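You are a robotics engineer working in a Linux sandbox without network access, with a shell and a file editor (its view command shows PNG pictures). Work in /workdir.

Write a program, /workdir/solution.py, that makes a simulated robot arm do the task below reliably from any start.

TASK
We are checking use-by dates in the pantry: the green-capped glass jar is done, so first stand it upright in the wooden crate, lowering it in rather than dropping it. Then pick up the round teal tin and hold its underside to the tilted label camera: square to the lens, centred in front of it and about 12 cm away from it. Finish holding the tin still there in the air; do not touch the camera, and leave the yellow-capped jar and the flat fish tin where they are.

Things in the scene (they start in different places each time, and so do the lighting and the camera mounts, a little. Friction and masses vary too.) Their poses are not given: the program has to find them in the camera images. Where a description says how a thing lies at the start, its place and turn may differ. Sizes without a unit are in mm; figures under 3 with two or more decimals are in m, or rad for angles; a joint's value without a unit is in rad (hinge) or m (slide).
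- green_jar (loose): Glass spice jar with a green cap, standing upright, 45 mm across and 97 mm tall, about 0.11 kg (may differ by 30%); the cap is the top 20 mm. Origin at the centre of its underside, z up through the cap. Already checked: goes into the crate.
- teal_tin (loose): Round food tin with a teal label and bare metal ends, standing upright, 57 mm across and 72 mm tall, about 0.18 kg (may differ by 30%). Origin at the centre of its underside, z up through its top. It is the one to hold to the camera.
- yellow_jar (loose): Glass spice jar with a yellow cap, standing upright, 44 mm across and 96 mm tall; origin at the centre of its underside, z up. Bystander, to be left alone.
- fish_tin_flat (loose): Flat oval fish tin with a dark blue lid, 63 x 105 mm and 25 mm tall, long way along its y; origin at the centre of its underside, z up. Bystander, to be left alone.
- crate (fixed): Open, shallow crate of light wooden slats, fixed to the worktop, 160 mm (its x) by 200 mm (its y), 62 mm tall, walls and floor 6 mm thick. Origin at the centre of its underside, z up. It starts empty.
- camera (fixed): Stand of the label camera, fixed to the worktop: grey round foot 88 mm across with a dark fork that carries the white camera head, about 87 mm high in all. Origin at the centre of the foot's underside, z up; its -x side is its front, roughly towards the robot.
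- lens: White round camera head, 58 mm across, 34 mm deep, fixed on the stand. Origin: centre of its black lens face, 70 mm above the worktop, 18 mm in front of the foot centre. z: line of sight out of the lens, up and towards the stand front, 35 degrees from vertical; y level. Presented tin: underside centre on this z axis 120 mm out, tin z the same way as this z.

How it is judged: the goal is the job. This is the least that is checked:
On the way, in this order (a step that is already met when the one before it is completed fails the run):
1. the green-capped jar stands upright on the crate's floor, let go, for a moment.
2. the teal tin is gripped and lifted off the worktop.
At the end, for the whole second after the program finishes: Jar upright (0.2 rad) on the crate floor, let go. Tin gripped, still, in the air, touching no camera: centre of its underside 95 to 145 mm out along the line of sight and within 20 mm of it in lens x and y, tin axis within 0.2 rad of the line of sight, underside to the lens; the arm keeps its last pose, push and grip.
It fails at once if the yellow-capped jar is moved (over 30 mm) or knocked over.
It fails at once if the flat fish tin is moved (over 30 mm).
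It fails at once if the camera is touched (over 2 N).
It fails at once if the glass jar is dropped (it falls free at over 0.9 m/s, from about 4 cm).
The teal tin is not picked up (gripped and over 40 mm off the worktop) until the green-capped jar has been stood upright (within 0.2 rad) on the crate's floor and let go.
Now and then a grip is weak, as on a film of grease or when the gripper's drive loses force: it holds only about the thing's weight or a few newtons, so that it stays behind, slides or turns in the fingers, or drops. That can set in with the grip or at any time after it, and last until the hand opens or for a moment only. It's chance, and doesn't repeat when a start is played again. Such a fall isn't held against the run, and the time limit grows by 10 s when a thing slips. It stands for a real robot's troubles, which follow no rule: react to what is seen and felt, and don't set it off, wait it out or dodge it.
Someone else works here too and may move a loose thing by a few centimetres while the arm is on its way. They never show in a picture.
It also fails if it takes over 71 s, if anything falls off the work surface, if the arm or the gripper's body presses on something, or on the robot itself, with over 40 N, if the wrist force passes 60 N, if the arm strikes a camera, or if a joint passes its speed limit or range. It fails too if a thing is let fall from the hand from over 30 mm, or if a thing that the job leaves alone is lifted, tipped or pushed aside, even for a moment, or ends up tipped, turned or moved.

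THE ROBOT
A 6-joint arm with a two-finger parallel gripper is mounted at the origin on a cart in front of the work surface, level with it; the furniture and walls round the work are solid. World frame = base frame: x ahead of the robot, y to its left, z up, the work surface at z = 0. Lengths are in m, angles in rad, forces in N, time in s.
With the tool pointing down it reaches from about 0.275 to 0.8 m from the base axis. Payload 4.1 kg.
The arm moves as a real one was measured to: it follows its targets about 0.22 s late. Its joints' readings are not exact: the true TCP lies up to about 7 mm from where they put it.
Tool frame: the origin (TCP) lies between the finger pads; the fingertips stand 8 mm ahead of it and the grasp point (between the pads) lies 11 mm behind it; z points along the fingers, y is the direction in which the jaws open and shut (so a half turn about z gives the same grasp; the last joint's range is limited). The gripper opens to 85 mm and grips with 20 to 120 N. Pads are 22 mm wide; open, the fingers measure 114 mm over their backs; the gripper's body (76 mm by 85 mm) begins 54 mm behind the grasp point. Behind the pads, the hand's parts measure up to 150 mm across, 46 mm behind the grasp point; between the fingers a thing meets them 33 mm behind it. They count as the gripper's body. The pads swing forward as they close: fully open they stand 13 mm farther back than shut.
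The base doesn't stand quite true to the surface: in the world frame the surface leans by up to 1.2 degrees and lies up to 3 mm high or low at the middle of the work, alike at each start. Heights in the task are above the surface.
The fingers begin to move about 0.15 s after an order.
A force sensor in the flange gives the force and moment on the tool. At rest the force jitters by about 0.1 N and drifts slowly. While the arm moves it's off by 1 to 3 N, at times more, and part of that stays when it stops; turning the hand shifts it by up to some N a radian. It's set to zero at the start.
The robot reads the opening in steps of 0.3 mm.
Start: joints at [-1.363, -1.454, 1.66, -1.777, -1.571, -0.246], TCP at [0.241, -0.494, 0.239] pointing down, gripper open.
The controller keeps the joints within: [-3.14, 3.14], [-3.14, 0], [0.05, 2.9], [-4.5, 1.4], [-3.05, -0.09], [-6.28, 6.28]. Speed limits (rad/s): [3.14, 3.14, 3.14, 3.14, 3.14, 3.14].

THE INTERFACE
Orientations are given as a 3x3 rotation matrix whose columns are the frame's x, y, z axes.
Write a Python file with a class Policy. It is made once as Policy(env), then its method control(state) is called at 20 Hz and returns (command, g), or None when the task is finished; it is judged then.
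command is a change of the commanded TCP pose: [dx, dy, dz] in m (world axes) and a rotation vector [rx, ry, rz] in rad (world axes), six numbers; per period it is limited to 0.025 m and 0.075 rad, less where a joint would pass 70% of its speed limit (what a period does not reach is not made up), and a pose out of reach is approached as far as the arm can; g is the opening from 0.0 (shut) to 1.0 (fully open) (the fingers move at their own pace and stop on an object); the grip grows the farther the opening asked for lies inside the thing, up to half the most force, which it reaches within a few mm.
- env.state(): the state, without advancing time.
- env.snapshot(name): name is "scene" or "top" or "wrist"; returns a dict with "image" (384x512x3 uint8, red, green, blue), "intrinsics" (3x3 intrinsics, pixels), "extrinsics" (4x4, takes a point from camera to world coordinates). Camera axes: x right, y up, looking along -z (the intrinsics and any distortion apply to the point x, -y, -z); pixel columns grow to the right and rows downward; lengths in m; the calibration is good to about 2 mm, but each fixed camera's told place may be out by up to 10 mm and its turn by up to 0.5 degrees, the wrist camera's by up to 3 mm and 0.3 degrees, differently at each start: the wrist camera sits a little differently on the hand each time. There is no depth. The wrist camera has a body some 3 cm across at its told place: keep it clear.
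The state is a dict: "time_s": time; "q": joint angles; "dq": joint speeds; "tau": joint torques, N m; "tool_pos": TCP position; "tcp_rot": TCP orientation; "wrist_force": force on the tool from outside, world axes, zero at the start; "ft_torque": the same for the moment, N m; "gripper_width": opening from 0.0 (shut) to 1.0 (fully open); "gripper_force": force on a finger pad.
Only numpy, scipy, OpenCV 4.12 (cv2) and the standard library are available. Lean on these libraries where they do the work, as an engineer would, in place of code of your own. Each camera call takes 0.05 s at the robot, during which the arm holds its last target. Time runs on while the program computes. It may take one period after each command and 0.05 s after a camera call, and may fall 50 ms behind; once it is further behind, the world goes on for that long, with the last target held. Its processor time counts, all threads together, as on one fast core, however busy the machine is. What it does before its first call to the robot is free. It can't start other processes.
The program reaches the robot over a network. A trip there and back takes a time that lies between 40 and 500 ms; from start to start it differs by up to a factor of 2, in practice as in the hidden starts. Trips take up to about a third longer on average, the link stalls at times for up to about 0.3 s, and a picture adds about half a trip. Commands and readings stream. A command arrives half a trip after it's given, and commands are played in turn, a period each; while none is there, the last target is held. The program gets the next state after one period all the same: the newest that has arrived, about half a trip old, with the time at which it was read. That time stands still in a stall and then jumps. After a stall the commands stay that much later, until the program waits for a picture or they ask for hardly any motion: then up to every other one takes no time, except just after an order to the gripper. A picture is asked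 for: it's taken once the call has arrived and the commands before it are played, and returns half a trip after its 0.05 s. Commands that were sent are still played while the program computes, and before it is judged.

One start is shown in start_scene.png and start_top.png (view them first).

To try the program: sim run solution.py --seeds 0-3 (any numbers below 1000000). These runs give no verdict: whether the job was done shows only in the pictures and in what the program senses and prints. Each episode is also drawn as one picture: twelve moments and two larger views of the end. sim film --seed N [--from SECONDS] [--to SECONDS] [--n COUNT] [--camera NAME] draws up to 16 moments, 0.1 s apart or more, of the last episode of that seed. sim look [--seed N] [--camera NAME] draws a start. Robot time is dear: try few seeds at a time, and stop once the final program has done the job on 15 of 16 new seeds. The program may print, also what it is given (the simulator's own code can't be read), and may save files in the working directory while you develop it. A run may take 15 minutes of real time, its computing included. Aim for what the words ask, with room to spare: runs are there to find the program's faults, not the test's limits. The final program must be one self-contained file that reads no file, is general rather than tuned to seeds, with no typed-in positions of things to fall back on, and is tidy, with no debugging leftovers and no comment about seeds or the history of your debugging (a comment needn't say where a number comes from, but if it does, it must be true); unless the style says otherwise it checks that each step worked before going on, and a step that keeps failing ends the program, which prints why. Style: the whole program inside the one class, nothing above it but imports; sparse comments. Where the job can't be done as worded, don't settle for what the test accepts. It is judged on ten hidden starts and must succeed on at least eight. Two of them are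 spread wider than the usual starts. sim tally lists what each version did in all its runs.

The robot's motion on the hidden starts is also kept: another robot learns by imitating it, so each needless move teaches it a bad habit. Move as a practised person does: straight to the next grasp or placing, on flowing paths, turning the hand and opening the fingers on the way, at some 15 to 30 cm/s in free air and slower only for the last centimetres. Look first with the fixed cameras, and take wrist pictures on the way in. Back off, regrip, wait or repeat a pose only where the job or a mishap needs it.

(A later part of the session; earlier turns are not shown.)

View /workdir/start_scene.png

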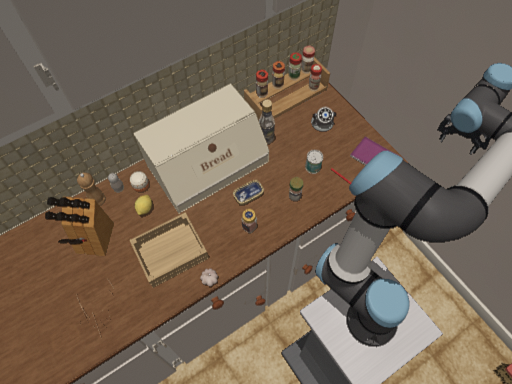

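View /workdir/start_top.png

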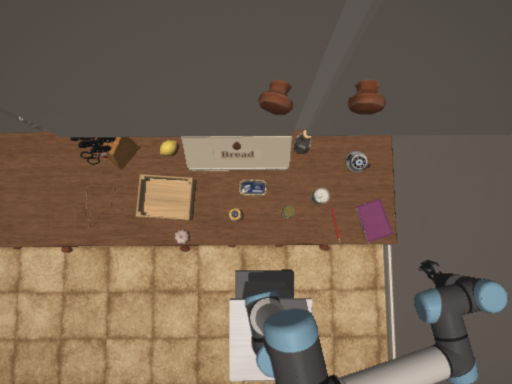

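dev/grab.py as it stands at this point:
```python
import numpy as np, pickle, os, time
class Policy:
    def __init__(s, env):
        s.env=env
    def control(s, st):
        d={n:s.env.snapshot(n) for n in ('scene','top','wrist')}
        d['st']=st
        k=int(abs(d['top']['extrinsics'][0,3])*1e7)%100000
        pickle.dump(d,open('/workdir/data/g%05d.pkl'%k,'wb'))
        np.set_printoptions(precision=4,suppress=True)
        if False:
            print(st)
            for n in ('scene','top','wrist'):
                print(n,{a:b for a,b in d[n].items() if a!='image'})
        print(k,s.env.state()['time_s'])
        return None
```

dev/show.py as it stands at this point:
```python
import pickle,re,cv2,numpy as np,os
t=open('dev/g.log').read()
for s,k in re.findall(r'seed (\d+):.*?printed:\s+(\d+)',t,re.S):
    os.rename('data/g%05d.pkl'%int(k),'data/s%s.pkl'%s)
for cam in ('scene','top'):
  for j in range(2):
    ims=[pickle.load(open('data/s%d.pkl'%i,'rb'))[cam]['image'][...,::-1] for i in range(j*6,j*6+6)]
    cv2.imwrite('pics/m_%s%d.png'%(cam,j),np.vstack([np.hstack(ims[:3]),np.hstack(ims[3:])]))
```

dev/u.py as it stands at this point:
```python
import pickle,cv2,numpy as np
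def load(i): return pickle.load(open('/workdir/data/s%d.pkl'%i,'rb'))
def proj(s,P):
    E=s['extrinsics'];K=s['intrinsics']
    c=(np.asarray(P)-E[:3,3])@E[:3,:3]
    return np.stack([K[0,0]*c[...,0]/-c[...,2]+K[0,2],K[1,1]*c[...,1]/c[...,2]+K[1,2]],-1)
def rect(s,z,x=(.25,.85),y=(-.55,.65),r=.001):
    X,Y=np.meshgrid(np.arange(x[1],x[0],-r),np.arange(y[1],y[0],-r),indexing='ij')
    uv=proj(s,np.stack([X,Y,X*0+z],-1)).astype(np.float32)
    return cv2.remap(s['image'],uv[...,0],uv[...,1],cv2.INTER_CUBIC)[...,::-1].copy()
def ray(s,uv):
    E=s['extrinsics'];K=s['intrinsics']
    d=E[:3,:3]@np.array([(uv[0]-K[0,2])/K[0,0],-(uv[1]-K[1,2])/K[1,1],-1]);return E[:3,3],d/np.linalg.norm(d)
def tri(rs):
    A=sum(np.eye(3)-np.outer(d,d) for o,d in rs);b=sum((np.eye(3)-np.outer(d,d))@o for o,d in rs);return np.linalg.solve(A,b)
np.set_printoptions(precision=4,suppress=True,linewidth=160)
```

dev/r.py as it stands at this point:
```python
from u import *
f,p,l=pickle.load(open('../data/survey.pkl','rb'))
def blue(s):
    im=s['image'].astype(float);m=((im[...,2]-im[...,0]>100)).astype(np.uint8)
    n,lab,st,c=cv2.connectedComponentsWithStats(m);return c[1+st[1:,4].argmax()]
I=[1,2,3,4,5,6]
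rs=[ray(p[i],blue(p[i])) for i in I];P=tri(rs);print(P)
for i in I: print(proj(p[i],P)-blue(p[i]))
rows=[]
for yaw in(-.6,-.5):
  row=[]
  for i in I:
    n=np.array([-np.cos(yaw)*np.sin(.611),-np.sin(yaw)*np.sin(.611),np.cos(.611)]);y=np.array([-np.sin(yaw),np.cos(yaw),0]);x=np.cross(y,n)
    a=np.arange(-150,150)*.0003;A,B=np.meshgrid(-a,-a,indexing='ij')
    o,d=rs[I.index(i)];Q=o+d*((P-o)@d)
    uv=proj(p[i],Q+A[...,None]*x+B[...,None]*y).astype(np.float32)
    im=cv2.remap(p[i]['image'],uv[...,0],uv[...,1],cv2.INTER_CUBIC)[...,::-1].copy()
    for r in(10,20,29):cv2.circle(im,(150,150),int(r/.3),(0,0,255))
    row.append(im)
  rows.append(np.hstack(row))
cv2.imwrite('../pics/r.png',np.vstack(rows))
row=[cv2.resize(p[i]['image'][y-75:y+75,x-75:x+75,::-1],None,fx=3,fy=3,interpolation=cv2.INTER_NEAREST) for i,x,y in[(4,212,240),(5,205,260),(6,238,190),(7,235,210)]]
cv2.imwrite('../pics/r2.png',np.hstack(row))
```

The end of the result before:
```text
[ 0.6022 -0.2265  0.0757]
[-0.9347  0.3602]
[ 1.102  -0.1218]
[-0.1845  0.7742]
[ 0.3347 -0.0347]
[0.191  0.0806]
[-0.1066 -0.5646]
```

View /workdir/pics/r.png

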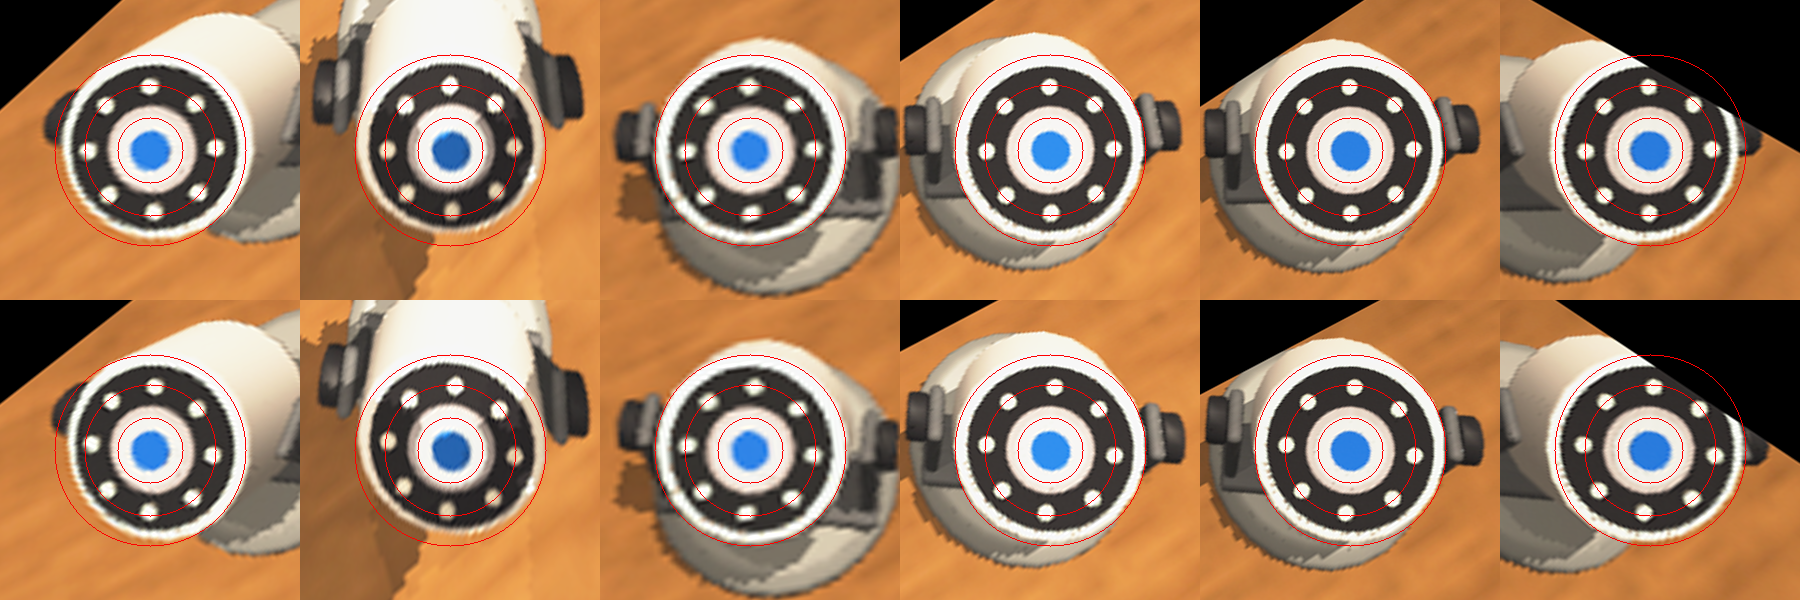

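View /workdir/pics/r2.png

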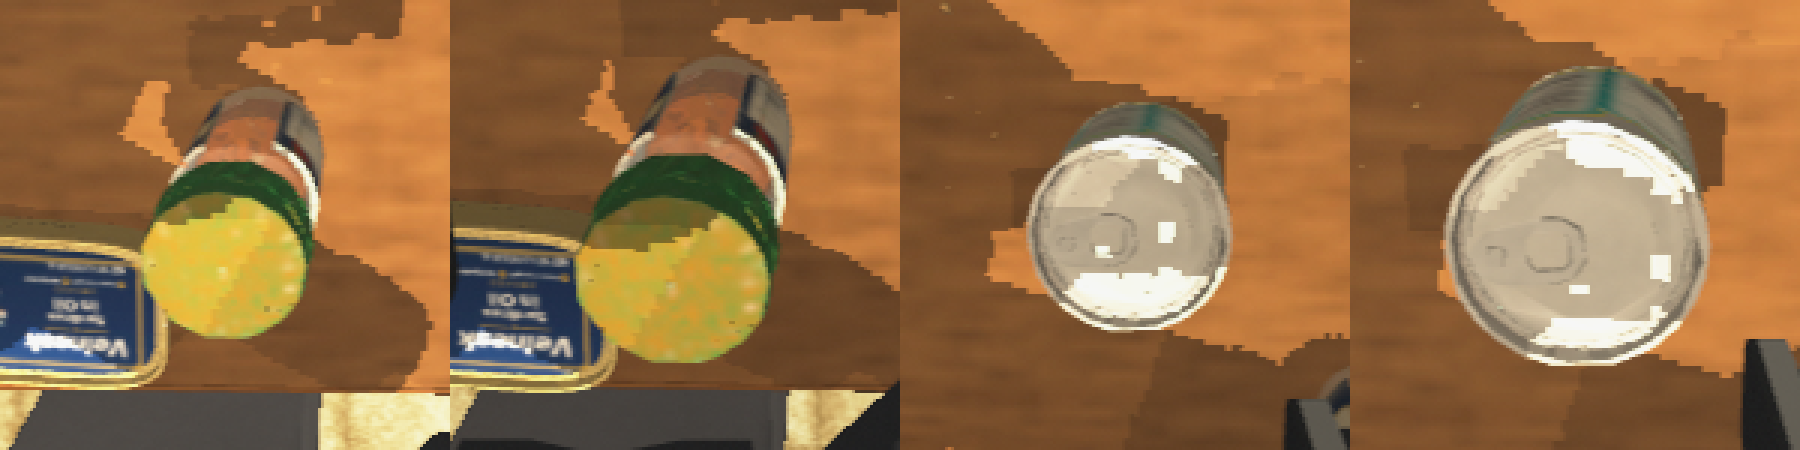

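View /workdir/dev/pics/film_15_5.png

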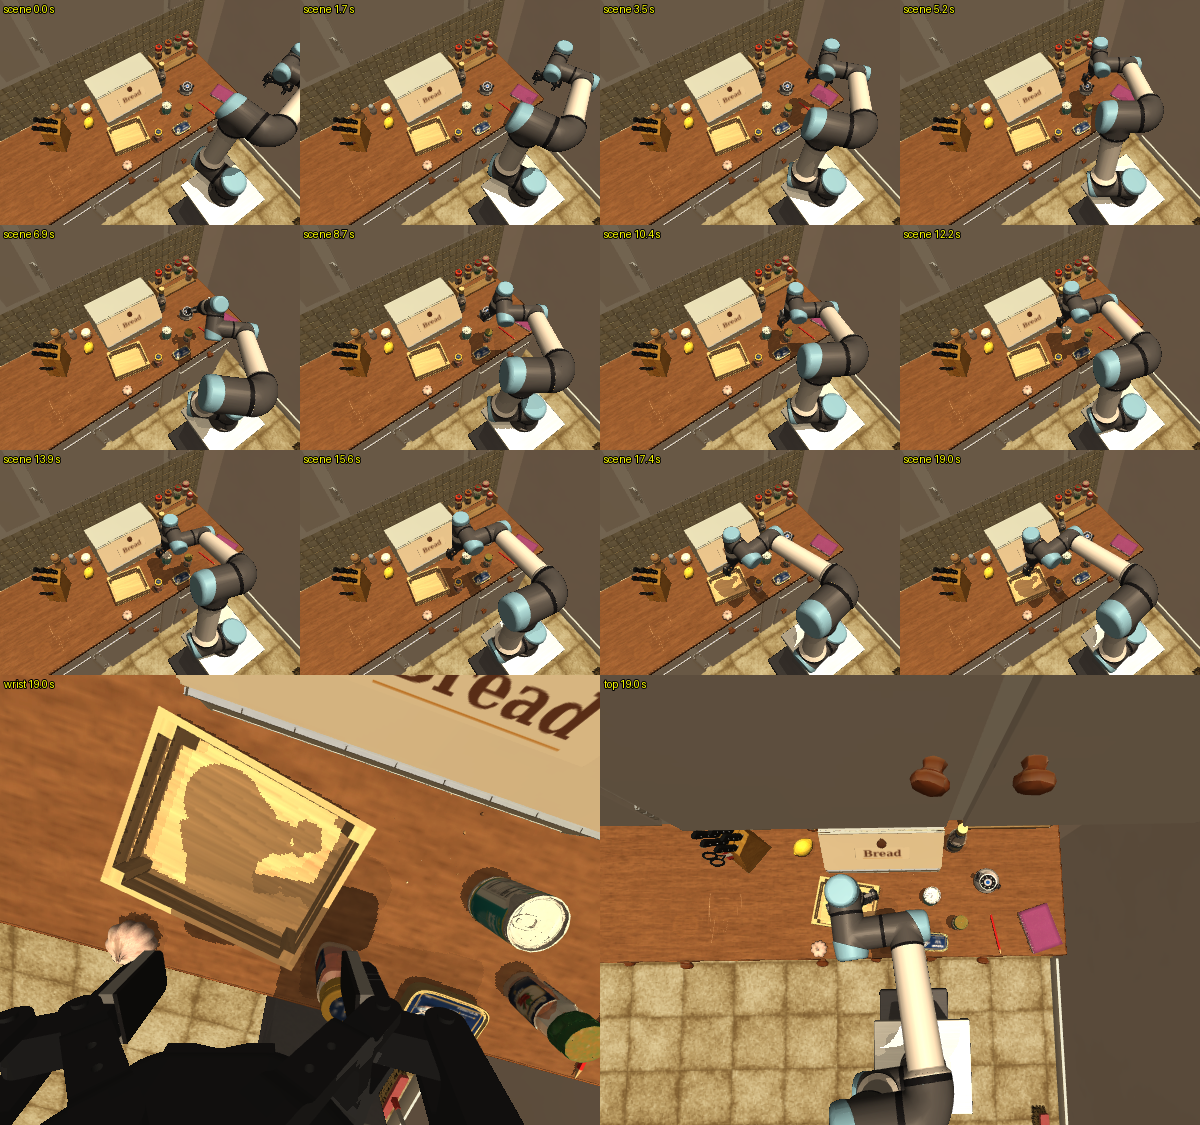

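```bash
cd /workdir; sim run dev/grab.py --seeds 12-27 > dev/g.log; python3 dev/show.py; cd dev; cat > r.py <<'E'
from u import *
ims=[rect(load(i)['scene'],0.07,(.3,.72),(-.45,.65),.002) for i in range(12,28)]
cv2.imwrite('../pics/r.png',np.vstack([np.hstack(ims[i:i+3]) for i in range(0,15,3)]))
rows=[]
f,p,l=pickle.load(open('../data/survey.pkl','rb'))
for s in [load(i)[c] for i,c in[(0,'top'),(8,'top'),(10,'scene'),(11,'scene'),(6,'top')]]+[p[4],p[8]]:
    im=rect(s,.08,(.35,.68),(-.4,.5),.0016);L=np.log(im.astype(np.float32)+8)
    a=L[...,1]-L[...,2];b=L[...,0]-L[...,1]
    rows.append(np.hstack([im]+[cv2.applyColorMap(np.clip(x,0,255).astype(np.uint8),cv2.COLORMAP_TURBO) for x in((a+.7)*255,(b+1.3)*150)]))
cv2.imwrite('../pics/r2.png',np.vstack(rows))
E
python3 r.py
```

View /workdir/pics/r.png

View /workdir/pics/r2.png

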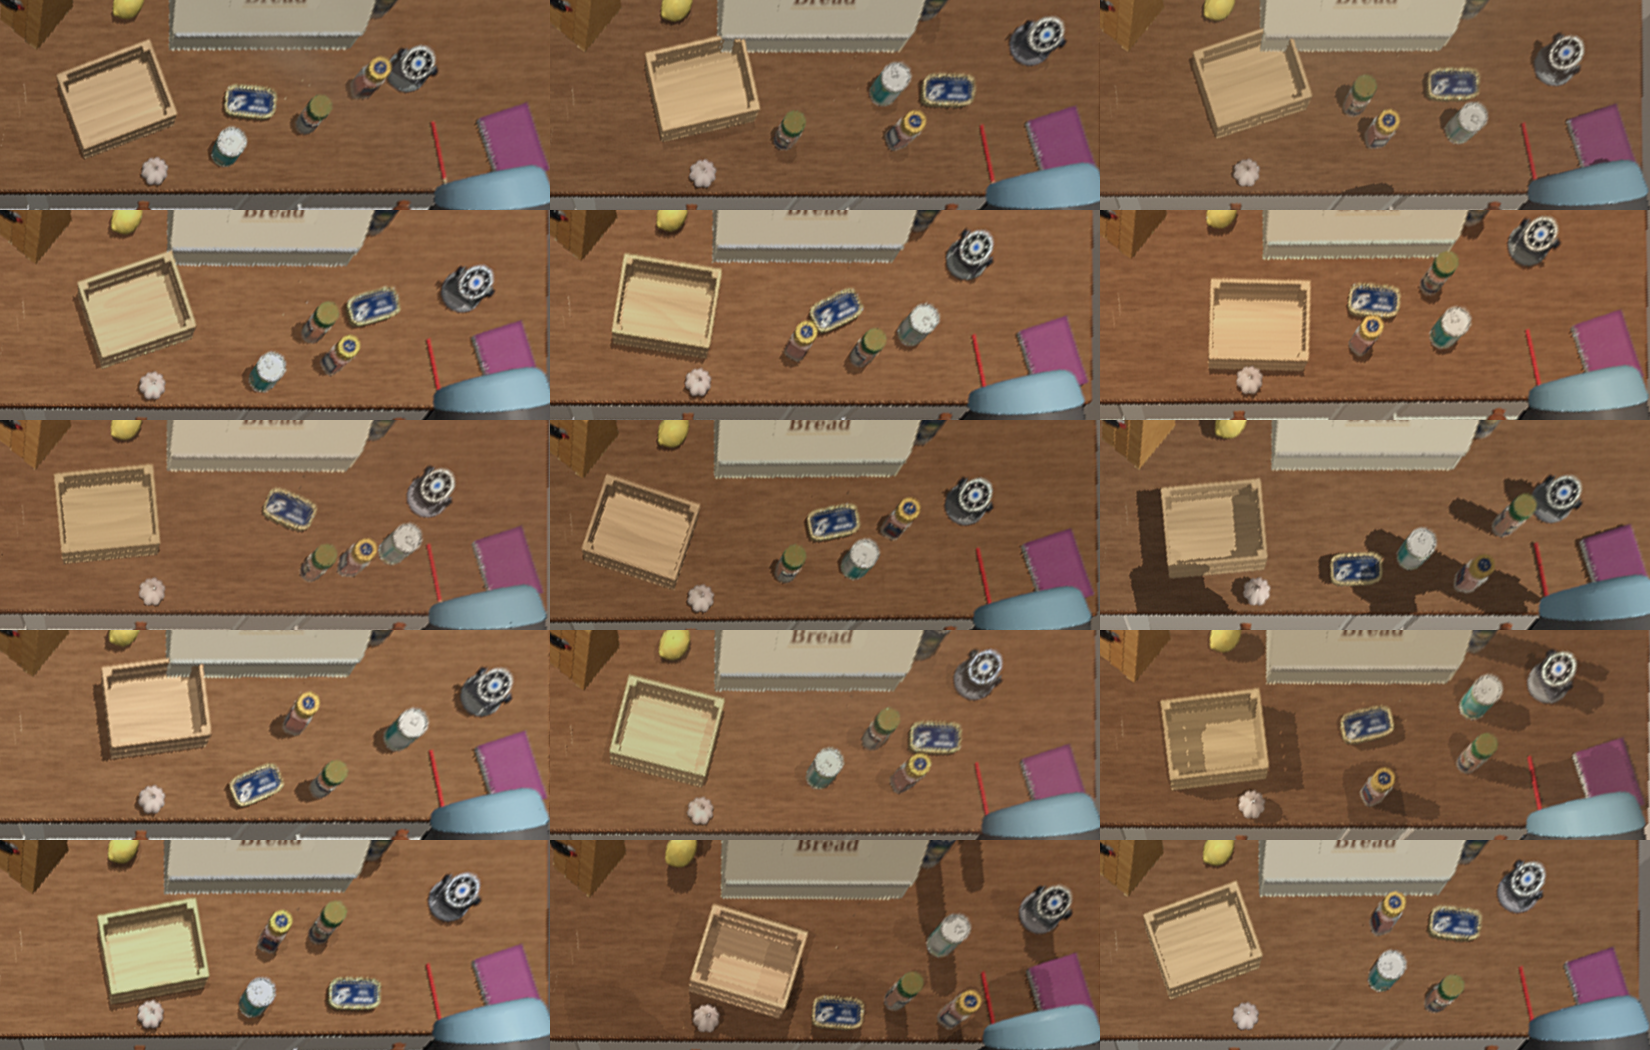

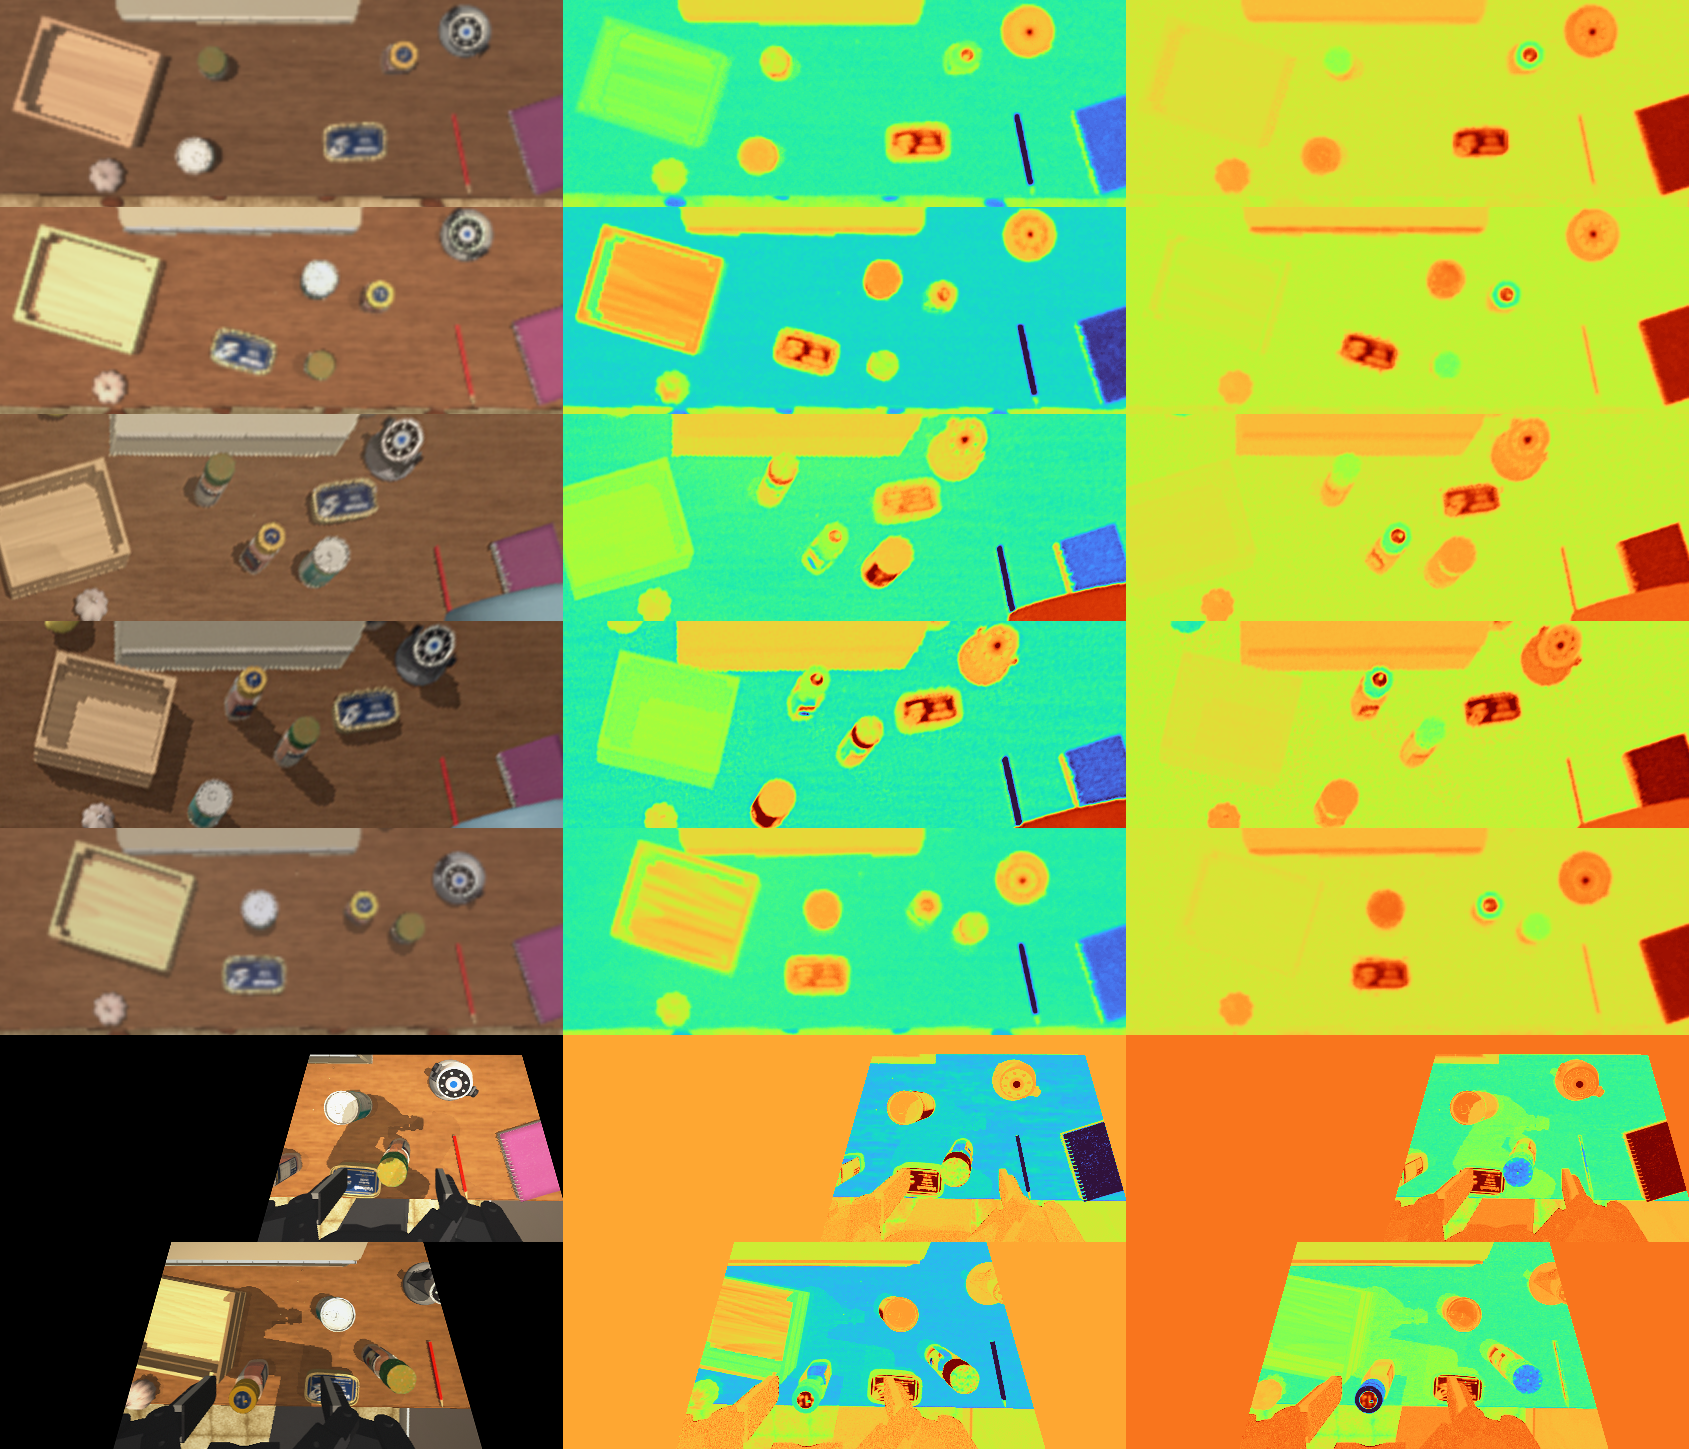

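```bash
cd /workdir/dev; cat > vis.py <<'E'
import cv2
import numpy as np
from scipy.optimize import least_squares
from scipy.spatial.transform import Rotation


class Policy:
    SIZE = {"jar": (0.0225, 0.097), "tin": (0.0285, 0.072), "yellow": (0.022, 0.096),
            "fish": (0.05, 0.025), "lens": (0.048, 0.07)}
    LENS_TILT = np.radians(35)

    @staticmethod
    def project(shot, points):
        E, K = shot["extrinsics"], shot["intrinsics"]
        c = ((points - E[:3, 3]) @ E[:3, :3] * [1, -1, -1]) @ K.T
        return c[..., :2] / np.maximum(c[..., 2:], 1e-3)

    def sample(self, shot, points, key="look"):
        uv = self.project(shot, points).astype(np.float32)
        return cv2.remap(shot[key], uv[..., 0], uv[..., 1], cv2.INTER_LINEAR)

    @staticmethod
    def grid(centre, half, step, axes=np.eye(3)):
        u, v = (np.arange(-round(h / step), round(h / step) + 1) * step for h in half)
        return centre + u[:, None, None] * axes[:, 0] + v[None, :, None] * axes[:, 1]

    def develop(self, shot, name):
        """Adds shadow-free channels: greenness and blueness (worktop 0, grey 1), log brightness."""
        rgb = cv2.LUT(shot["image"], np.log(np.arange(256, dtype=np.float32) + 8))
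        look = cv2.transform(rgb, np.array([[-1, 1, 0], [0, -1, 1], [0.3, 0.5, 0.2]]))
        few = look[::6, ::6].reshape(-1, 3) if name == "wrist" else self.sample(
            {**shot, "look": look}, self.grid(self.WORK, (0.12, 0.5), 0.01)).reshape(-1, 3)
        wood = few[(few[:, 0] < -0.25) & (few[:, 1] < -0.15)]
        if len(wood) > 400:
            self.wood[name] = np.median(wood, axis=0)
        a, b, light = self.wood.get(name, self.wood.get("scene"))
        shot["look"] = cv2.transform(look, np.array([[-1 / a, 0, 0, 1], [0, -1 / b, 0, 1], [0, 0, 1, -light]]))
        return shot

    WORK = np.array([0.52, 0.08, 0.0])

    @staticmethod
    def ramp(x, zero, one):
        return np.clip((x - zero) / (one - zero), 0, 1)

    @staticmethod
    def ring_mean(img, inner, outer, step):
        n = int(outer / step)
        r = np.hypot(*np.mgrid[-n:n + 1, -n:n + 1]) * step
        kernel = ((r >= inner) & (r <= outer)).astype(np.float32)
        return cv2.filter2D(img, -1, kernel / kernel.sum())

    def likeness(self, name, look, step):
        """How much each cell of a top-face plane looks like the middle of the thing, up to 1."""
        green, blue, light = cv2.split(look)
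        ramp = self.ramp

        def ring(img, inner, outer):
            return self.ring_mean(img, inner, outer, step)

        if name == "jar":
            olive = ramp(green, 0.3, 0.55) * ramp(green, 1.7, 1.3) * ramp(blue, 0.15, -0.2)
            return ring(olive, 0, 0.021) - ring(olive, 0.025, 0.032)
        if name == "tin":
            metal = ramp(green, 0.55, 0.8) * ramp(blue, 0.3, 0.55) * ramp(blue, 1.9, 1.5) * ramp(light, -0.3, 0.2)
            return ring(metal, 0, 0.027) - ring(metal, 0.031, 0.039)
        if name == "yellow":
            return np.sqrt(np.abs(ring(ramp(blue, -0.1, -0.7), 0.014, 0.021) * ring(ramp(blue, 0.3, 1.2), 0, 0.009)))
        if name == "fish":
            return ring(ramp(blue, 1.1, 1.6) * ramp(green, 0.8, 1.1), 0, 0.03) - ring(ramp(blue, 1.1, 1.6), 0.06, 0.07)
        grey = ring(ramp(green, 0.5, 0.8) * ramp(blue, 0.3, 0.6), 0, 0.028)
        dot = ring(blue, 0, 0.005) - ring(blue, 0.011, 0.024)
        return grey * ramp(dot, 0, 1.2) * ramp(ring(light, 0, 0.01) - ring(light, 0.015, 0.024), 0, 0.3)

    def search(self, name, shots, centre, half, step=0.003):
        """Best place for the thing's top in the pictures together: (point, score)."""
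        plane = self.grid(np.r_[centre[:2], self.SIZE[name][1]], half, step)
        maps = [self.likeness(name, self.sample(s, plane), step) for s in shots]
        n = round(0.015 / step)
        total = sum(cv2.dilate(m, np.ones((2 * n + 1,) * 2)) + 0.1 * m for m in maps) / len(maps) / 1.1
        i, j = np.unravel_index(total.argmax(), total.shape)
        near = np.s_[max(i - 2 * n, 0):i + 2 * n + 1, max(j - 2 * n, 0):j + 2 * n + 1]
        peaks = [plane[near].reshape(-1, 3)[m[near].argmax()] for m in maps]
        return np.average(peaks, axis=0, weights=[max(m[near].max(), 1e-3) ** 2 for m in maps]), total[i, j]

    def find_crate(self, shots):
        step, found = 0.004, []
        plane = self.grid(self.WORK + [0, 0, 0.062], (0.26, 0.66), step)
        u, v = np.mgrid[-36:37, -36:37] * step
        for shot in shots:
            green, blue, light = cv2.split(self.sample(shot, plane))
            wood = self.ramp(green, 0.1, 0.3) * self.ramp(np.abs(blue), 0.55, 0.35) + self.ramp(light, 0, 0.6)
            best = (-1,)
            for yaw in np.arange(0, np.pi, np.pi / 24):
                c, s = np.cos(yaw), np.sin(yaw)
                out = np.maximum(np.abs(c * u + s * v) - 0.08, np.abs(c * v - s * u) - 0.1)
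                rim, floor, around = (out <= 0) & (out > -0.008), out <= 0, (out > 0.002) & (out < 0.014)
                kernel = (rim / rim.sum() + floor / floor.sum()) / 4 - around / around.sum() / 2
                _, score, _, (j, i) = cv2.minMaxLoc(cv2.filter2D(wood, -1, kernel.astype(np.float32)))
                if score > best[0]:
                    best = (score, plane[i, j], yaw)
            found.append(best)
        return found

    def lens_axes(self, yaw):
        return Rotation.from_euler("yz", [-self.LENS_TILT, yaw]).as_matrix()

    def fit_lens(self, shot, centre, yaws, hidden=None):
        """Matches the face (white boss, black ring with eight lamps, white rim): centre, yaw, match."""
        eye = shot["extrinsics"][:3, 3]
        pixel = np.linalg.norm(centre - eye) / shot["intrinsics"][0, 0]
        flat = self.grid(np.zeros(3), (0.029, 0.029), 0.0015).reshape(-1, 3)
        flat = flat[np.abs(np.linalg.norm(flat, axis=1) - 0.0185) < 0.01]
        r, angle = np.linalg.norm(flat, axis=1), np.arctan2(flat[:, 1], flat[:, 0])
        lamp = np.abs(r * np.exp(1j * ((angle + np.pi / 8) % (np.pi / 4) - np.pi / 8)) - 0.0193)
        face = np.tanh(np.max([0.013 - r, 0.0027 - lamp, r - 0.0258], axis=0) / max(0.7 * pixel, 0.0008))
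        shot = {**shot, "grey": shot["image"][..., 1].astype(np.float32)}
        ...
E
cat > t1.py <<'E'
from u import *
import vis,time
P=vis.Policy();P.wood={}
for i in range(28):
    d=load(i);t=time.time();sh=[P.develop(d[c],c) for c in('top','scene')]
    o='%2d '%i;im=rect(d['top'],.08,(.3,.72),(-.45,.65),.002)
    for n in P.SIZE:
        p,s=P.search(n,sh,P.WORK,(.21,.56));o+='%s %.3f %.3f %.2f(%.2f %.2f)| '%(n,p[0],p[1],s,*[P.search(n,[x],p,(.05,.05))[1] for x in sh])
        cv2.putText(im,n[0],(int((.65-p[1])/.002),int((.72-p[0])/.002)),0,.6,(0,0,255),2)
    for s,p,y in P.find_crate(sh):
        o+='%.2f %.3f %.3f %.2f '%(s,p[0],p[1],y);cv2.circle(im,(int((.65-p[1])/.002),int((.72-p[0])/.002)),3,(255,0,0),-1)
    print(o,'%.2f'%(time.time()-t));ims=(ims if i else [])+[im]
cv2.imwrite('../pics/r.png',np.vstack([np.hstack(ims[i:i+4]) for i in range(0,28,4)]))
E
python3 t1.py
```

View /workdir/pics/r.png

```text
 0 jar 0.573 0.161 0.92(0.98 0.93)| tin 0.425 0.190 0.85(0.99 0.76)| yellow 0.583 -0.142 0.85(0.89 0.87)| fish 0.445 -0.085 0.55(0.51 0.52)| lens 0.622 -0.247 0.82(0.79 0.93)| 0.62 0.552 0.364 2.88 0.65 0.536 0.368 2.88  0.58
 1 jar 0.472 0.227 0.93(0.96 0.94)| tin 0.447 -0.005 0.88(0.95 0.82)| yellow 0.545 0.194 0.74(0.78 0.73)| fish 0.532 0.053 0.43(0.40 0.39)| lens 0.570 -0.149 0.75(0.67 0.87)| 0.75 0.544 0.424 3.01 0.67 0.552 0.416 3.01  0.54
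 2 jar 0.550 0.072 0.93(0.97 0.96)| tin 0.469 0.035 0.85(0.99 0.76)| yellow 0.578 -0.083 0.79(0.86 0.80)| fish 0.489 0.145 0.54(0.43 0.49)| lens 0.607 -0.338 0.78(0.76 0.91)| 0.77 0.536 0.356 0.00 0.68 0.520 0.368 0.00  0.46
 3 jar 0.479 0.072 0.96(0.97 0.97)| tin 0.413 -0.163 0.89(0.97 0.83)| yellow 0.601 -0.129 0.82(0.85 0.84)| fish 0.443 0.171 0.61(0.56 0.56)| lens 0.634 -0.281 0.82(0.81 0.86)| 0.73 0.556 0.324 0.39 0.60 0.556 0.332 0.39  0.45
 4 jar 0.469 0.049 0.94(0.98 0.91)| tin 0.425 -0.100 0.98(1.00 0.97)| yellow 0.572 -0.095 0.81(0.88 0.75)| fish 0.551 0.047 0.50(0.52 0.44)| lens 0.660 -0.271 0.77(0.75 0.83)| 0.74 0.508 0.396 0.39 0.64 0.504 0.396 0.39  0.52
 5 jar 0.470 -0.125 0.95(0.96 0.96)| tin 0.561 -0.037 0.99(1.00 0.99)| yellow 0.437 0.110 0.77(0.83 0.74)| fish 0.409 -0.052 0.47(0.43 0.45)| lens 0.604 -0.225 0.71(0.75 0.75)| 0.75 0.536 0.244 3.01 0.63 0.540 0.244 3.01  0.48
 6 jar 0.524 -0.150 0.89(0.95 0.89)| tin 0.555 0.090 0.90(0.98 0.85)| yellow 0.561 -0.078 0.82(0.92 0.82)| fish 0.451 0.088 0.56(0.47 0.54)| lens 0.604 -0.233 0.78(0.78 0.85)| 0.68 0.560 0.312 2.88 0.66 0.572 0.320 2.88  0.43
 7 jar 0.490 -0.087 0.93(0.97 0.94)| tin 0.567 0.041 0.93(0.99 0.91)| yellow 0.471 0.140 0.79(0.85 0.77)| fish 0.587 -0.097 0.55(0.53 0.48)| lens 0.657 -0.268 0.77(0.79 0.79)| 0.75 0.540 0.472 2.88 0.71 0.532 0.476 2.88  0.44
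 8 jar 0.433 -0.013 0.90(0.94 0.89)| tin 0.574 -0.011 0.94(0.98 0.96)| yellow 0.545 -0.107 0.77(0.84 0.74)| fish 0.455 0.101 0.37(0.37 0.32)| lens 0.650 -0.252 0.70(0.69 0.75)| 0.76 0.552 0.368 2.88 0.67 0.564 0.364 2.88  0.45
 9 jar 0.437 0.173 0.94(0.97 0.97)| tin 0.575 0.045 0.91(0.99 0.89)| yellow 0.576 -0.049 0.79(0.88 0.77)| fish 0.419 -0.088 0.57(0.50 0.55)| lens 0.612 -0.290 0.71(0.74 0.79)| 0.71 0.552 0.468 0.26 0.70 0.536 0.472 0.26  0.45
10 jar 0.586 0.150 0.91(0.92 0.89)| tin 0.458 -0.034 0.91(0.97 0.85)| yellow 0.476 0.069 0.79(0.83 0.75)| fish 0.567 -0.088 0.38(0.43 0.30)| lens 0.643 -0.148 0.66(0.66 0.67)| 0.70 0.512 0.400 0.26 0.68 0.516 0.408 0.26  0.47
11 jar 0.497 0.019 0.96(0.97 0.94)| tin 0.398 0.156 0.90(0.97 0.82)| yellow 0.577 0.101 0.86(0.91 0.81)| fish 0.564 -0.123 0.58(0.55 0.56)| lens 0.645 -0.198 0.73(0.65 0.81)| 0.71 0.540 0.328 2.88 0.65 0.544 0.328 2.88  0.48
12 jar 0.496 0.025 0.95(0.98 0.95)| tin 0.436 0.192 0.99(1.00 1.00)| yellow 0.569 -0.092 0.79(0.86 0.79)| fish 0.535 0.131 0.61(0.55 0.53)| lens 0.593 -0.182 0.84(0.76 0.97)| 0.74 0.536 0.424 0.39 0.68 0.536 0.416 0.39  0.49
13 jar 0.472 0.170 0.95(0.96 0.98)| tin 0.570 -0.035 0.93(0.98 0.89)| yellow 0.474 -0.064 0.82(0.86 0.82)| fish 0.566 -0.178 0.59(0.50 0.58)| lens 0.656 -0.339 0.85(0.82 0.90)| 0.66 0.572 0.352 0.26 0.60 0.564 0.344 0.26  0.52
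14 jar 0.535 0.126 0.95(0.98 0.91)| tin 0.485 -0.096 0.89(0.98 0.79)| yellow 0.467 0.078 0.82(0.83 0.81)| fish 0.573 -0.092 0.44(0.51 0.32)| lens 0.614 -0.285 0.86(0.88 0.85)| 0.63 0.572 0.340 0.26 0.46 0.576 0.344 0.26  0.47
15 jar 0.506 0.006 0.94(0.94 0.96)| tin 0.411 0.110 0.98(1.00 0.97)| yellow 0.442 -0.037 0.81(0.85 0.79)| fish 0.555 -0.129 0.53(0.45 0.56)| lens 0.581 -0.300 0.84(0.85 0.91)| 0.62 0.540 0.380 0.39 0.59 0.536 0.376 0.26  0.46
16 jar 0.449 0.000 0.94(0.98 0.97)| tin 0.500 -0.108 0.92(0.99 0.91)| yellow 0.464 0.133 0.79(0.88 0.79)| fish 0.543 0.043 0.54(0.47 0.46)| lens 0.645 -0.211 0.86(0.84 0.96)| 0.73 0.540 0.400 3.01 0.69 0.544 0.416 3.01  0.46
17 jar 0.592 -0.032 0.85(0.86 0.90)| tin 0.486 -0.061 0.93(0.98 0.92)| yellow 0.470 0.113 0.71(0.75 0.70)| fish 0.554 0.077 0.35(0.26 0.38)| lens 0.666 -0.232 0.62(0.55 0.76)| 0.71 0.492 0.328 0.00 0.69 0.504 0.332 0.00  0.47
18 jar 0.442 0.013 0.94(0.98 0.91)| tin 0.486 -0.158 0.87(0.95 0.78)| yellow 0.454 -0.068 0.81(0.85 0.80)| fish 0.561 0.051 0.46(0.47 0.39)| lens 0.590 -0.220 0.72(0.72 0.77)| 0.70 0.548 0.440 0.13 0.66 0.548 0.436 0.13  0.47
19 jar 0.448 0.168 0.92(0.96 0.96)| tin 0.461 0.025 0.90(1.00 0.87)| yellow 0.542 -0.055 0.79(0.86 0.75)| fish 0.547 0.059 0.51(0.46 0.48)| lens 0.577 -0.196 0.81(0.78 0.93)| 0.53 0.528 0.472 2.88 0.63 0.512 0.468 2.88  0.50
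20 jar 0.535 -0.184 0.95(0.94 0.97)| tin 0.470 0.008 0.91(0.99 0.83)| yellow 0.420 -0.106 0.69(0.50 0.88)| fish 0.438 0.113 0.56(0.52 0.55)| lens 0.575 -0.276 0.73(0.54 0.91)| 0.53 0.512 0.416 0.13 0.57 0.520 0.420 0.13  0.54
21 jar 0.429 -0.007 0.96(0.98 0.96)| tin 0.535 -0.170 0.94(0.98 0.93)| yellow 0.562 0.047 0.78(0.84 0.74)| fish 0.433 0.117 0.54(0.45 0.53)| lens 0.610 -0.336 0.76(0.75 0.84)| 0.63 0.584 0.344 0.13 0.59 0.584 0.336 0.13  0.59
22 jar 0.535 -0.021 0.89(0.95 0.92)| tin 0.462 0.088 0.93(0.99 0.91)| yellow 0.450 -0.082 0.80(0.89 0.80)| fish 0.537 -0.162 0.42(0.47 0.26)| lens 0.653 -0.224 0.76(0.81 0.84)| 0.74 0.552 0.412 2.88 0.73 0.536 0.416 2.88  0.54
23 jar 0.483 -0.114 0.91(0.94 0.92)| tin 0.601 -0.125 0.82(0.76 0.86)| yellow 0.418 0.086 0.78(0.75 0.85)| fish 0.556 0.087 0.43(0.42 0.39)| lens 0.644 -0.269 0.80(0.75 0.83)| 0.75 0.524 0.412 0.13 0.70 0.516 0.420 0.13  0.49
24 jar 0.559 -0.005 0.96(0.98 0.98)| tin 0.414 0.132 0.99(1.00 1.00)| yellow 0.544 0.100 0.80(0.86 0.80)| fish 0.426 -0.087 0.57(0.50 0.55)| lens 0.615 -0.270 0.75(0.71 0.83)| 0.71 0.508 0.348 0.13 0.64 0.512 0.344 0.13  0.45
25 jar 0.427 -0.063 0.94(0.94 0.96)| tin 0.548 -0.155 0.82(0.91 0.75)| yellow 0.393 -0.176 0.79(0.80 0.77)| fish 0.389 0.051 0.40(0.25 0.51)| lens 0.599 -0.356 0.73(0.69 0.84)| 0.75 0.496 0.252 2.88 0.69 0.492 0.252 2.88  0.44
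26 jar 0.416 -0.049 0.96(0.99 0.97)| tin 0.467 0.061 0.92(0.99 0.88)| yellow 0.581 0.064 0.81(0.90 0.81)| fish 0.573 -0.098 0.62(0.54 0.56)| lens 0.639 -0.211 0.78(0.77 0.82)| 0.66 0.532 0.432 0.39 0.65 0.536 0.444 0.39  0.42
27 jar 0.531 -0.103 0.94(0.98 0.95)| tin 0.490 0.051 0.95(0.99 0.97)| yellow 0.595 -0.045 0.78(0.83 0.76)| fish 0.581 0.085 0.56(0.46 0.50)| lens 0.603 -0.343 0.78(0.69 0.91)| 0.65 0.564 0.336 0.26 0.55 0.564 0.352 0.26  0.52
```

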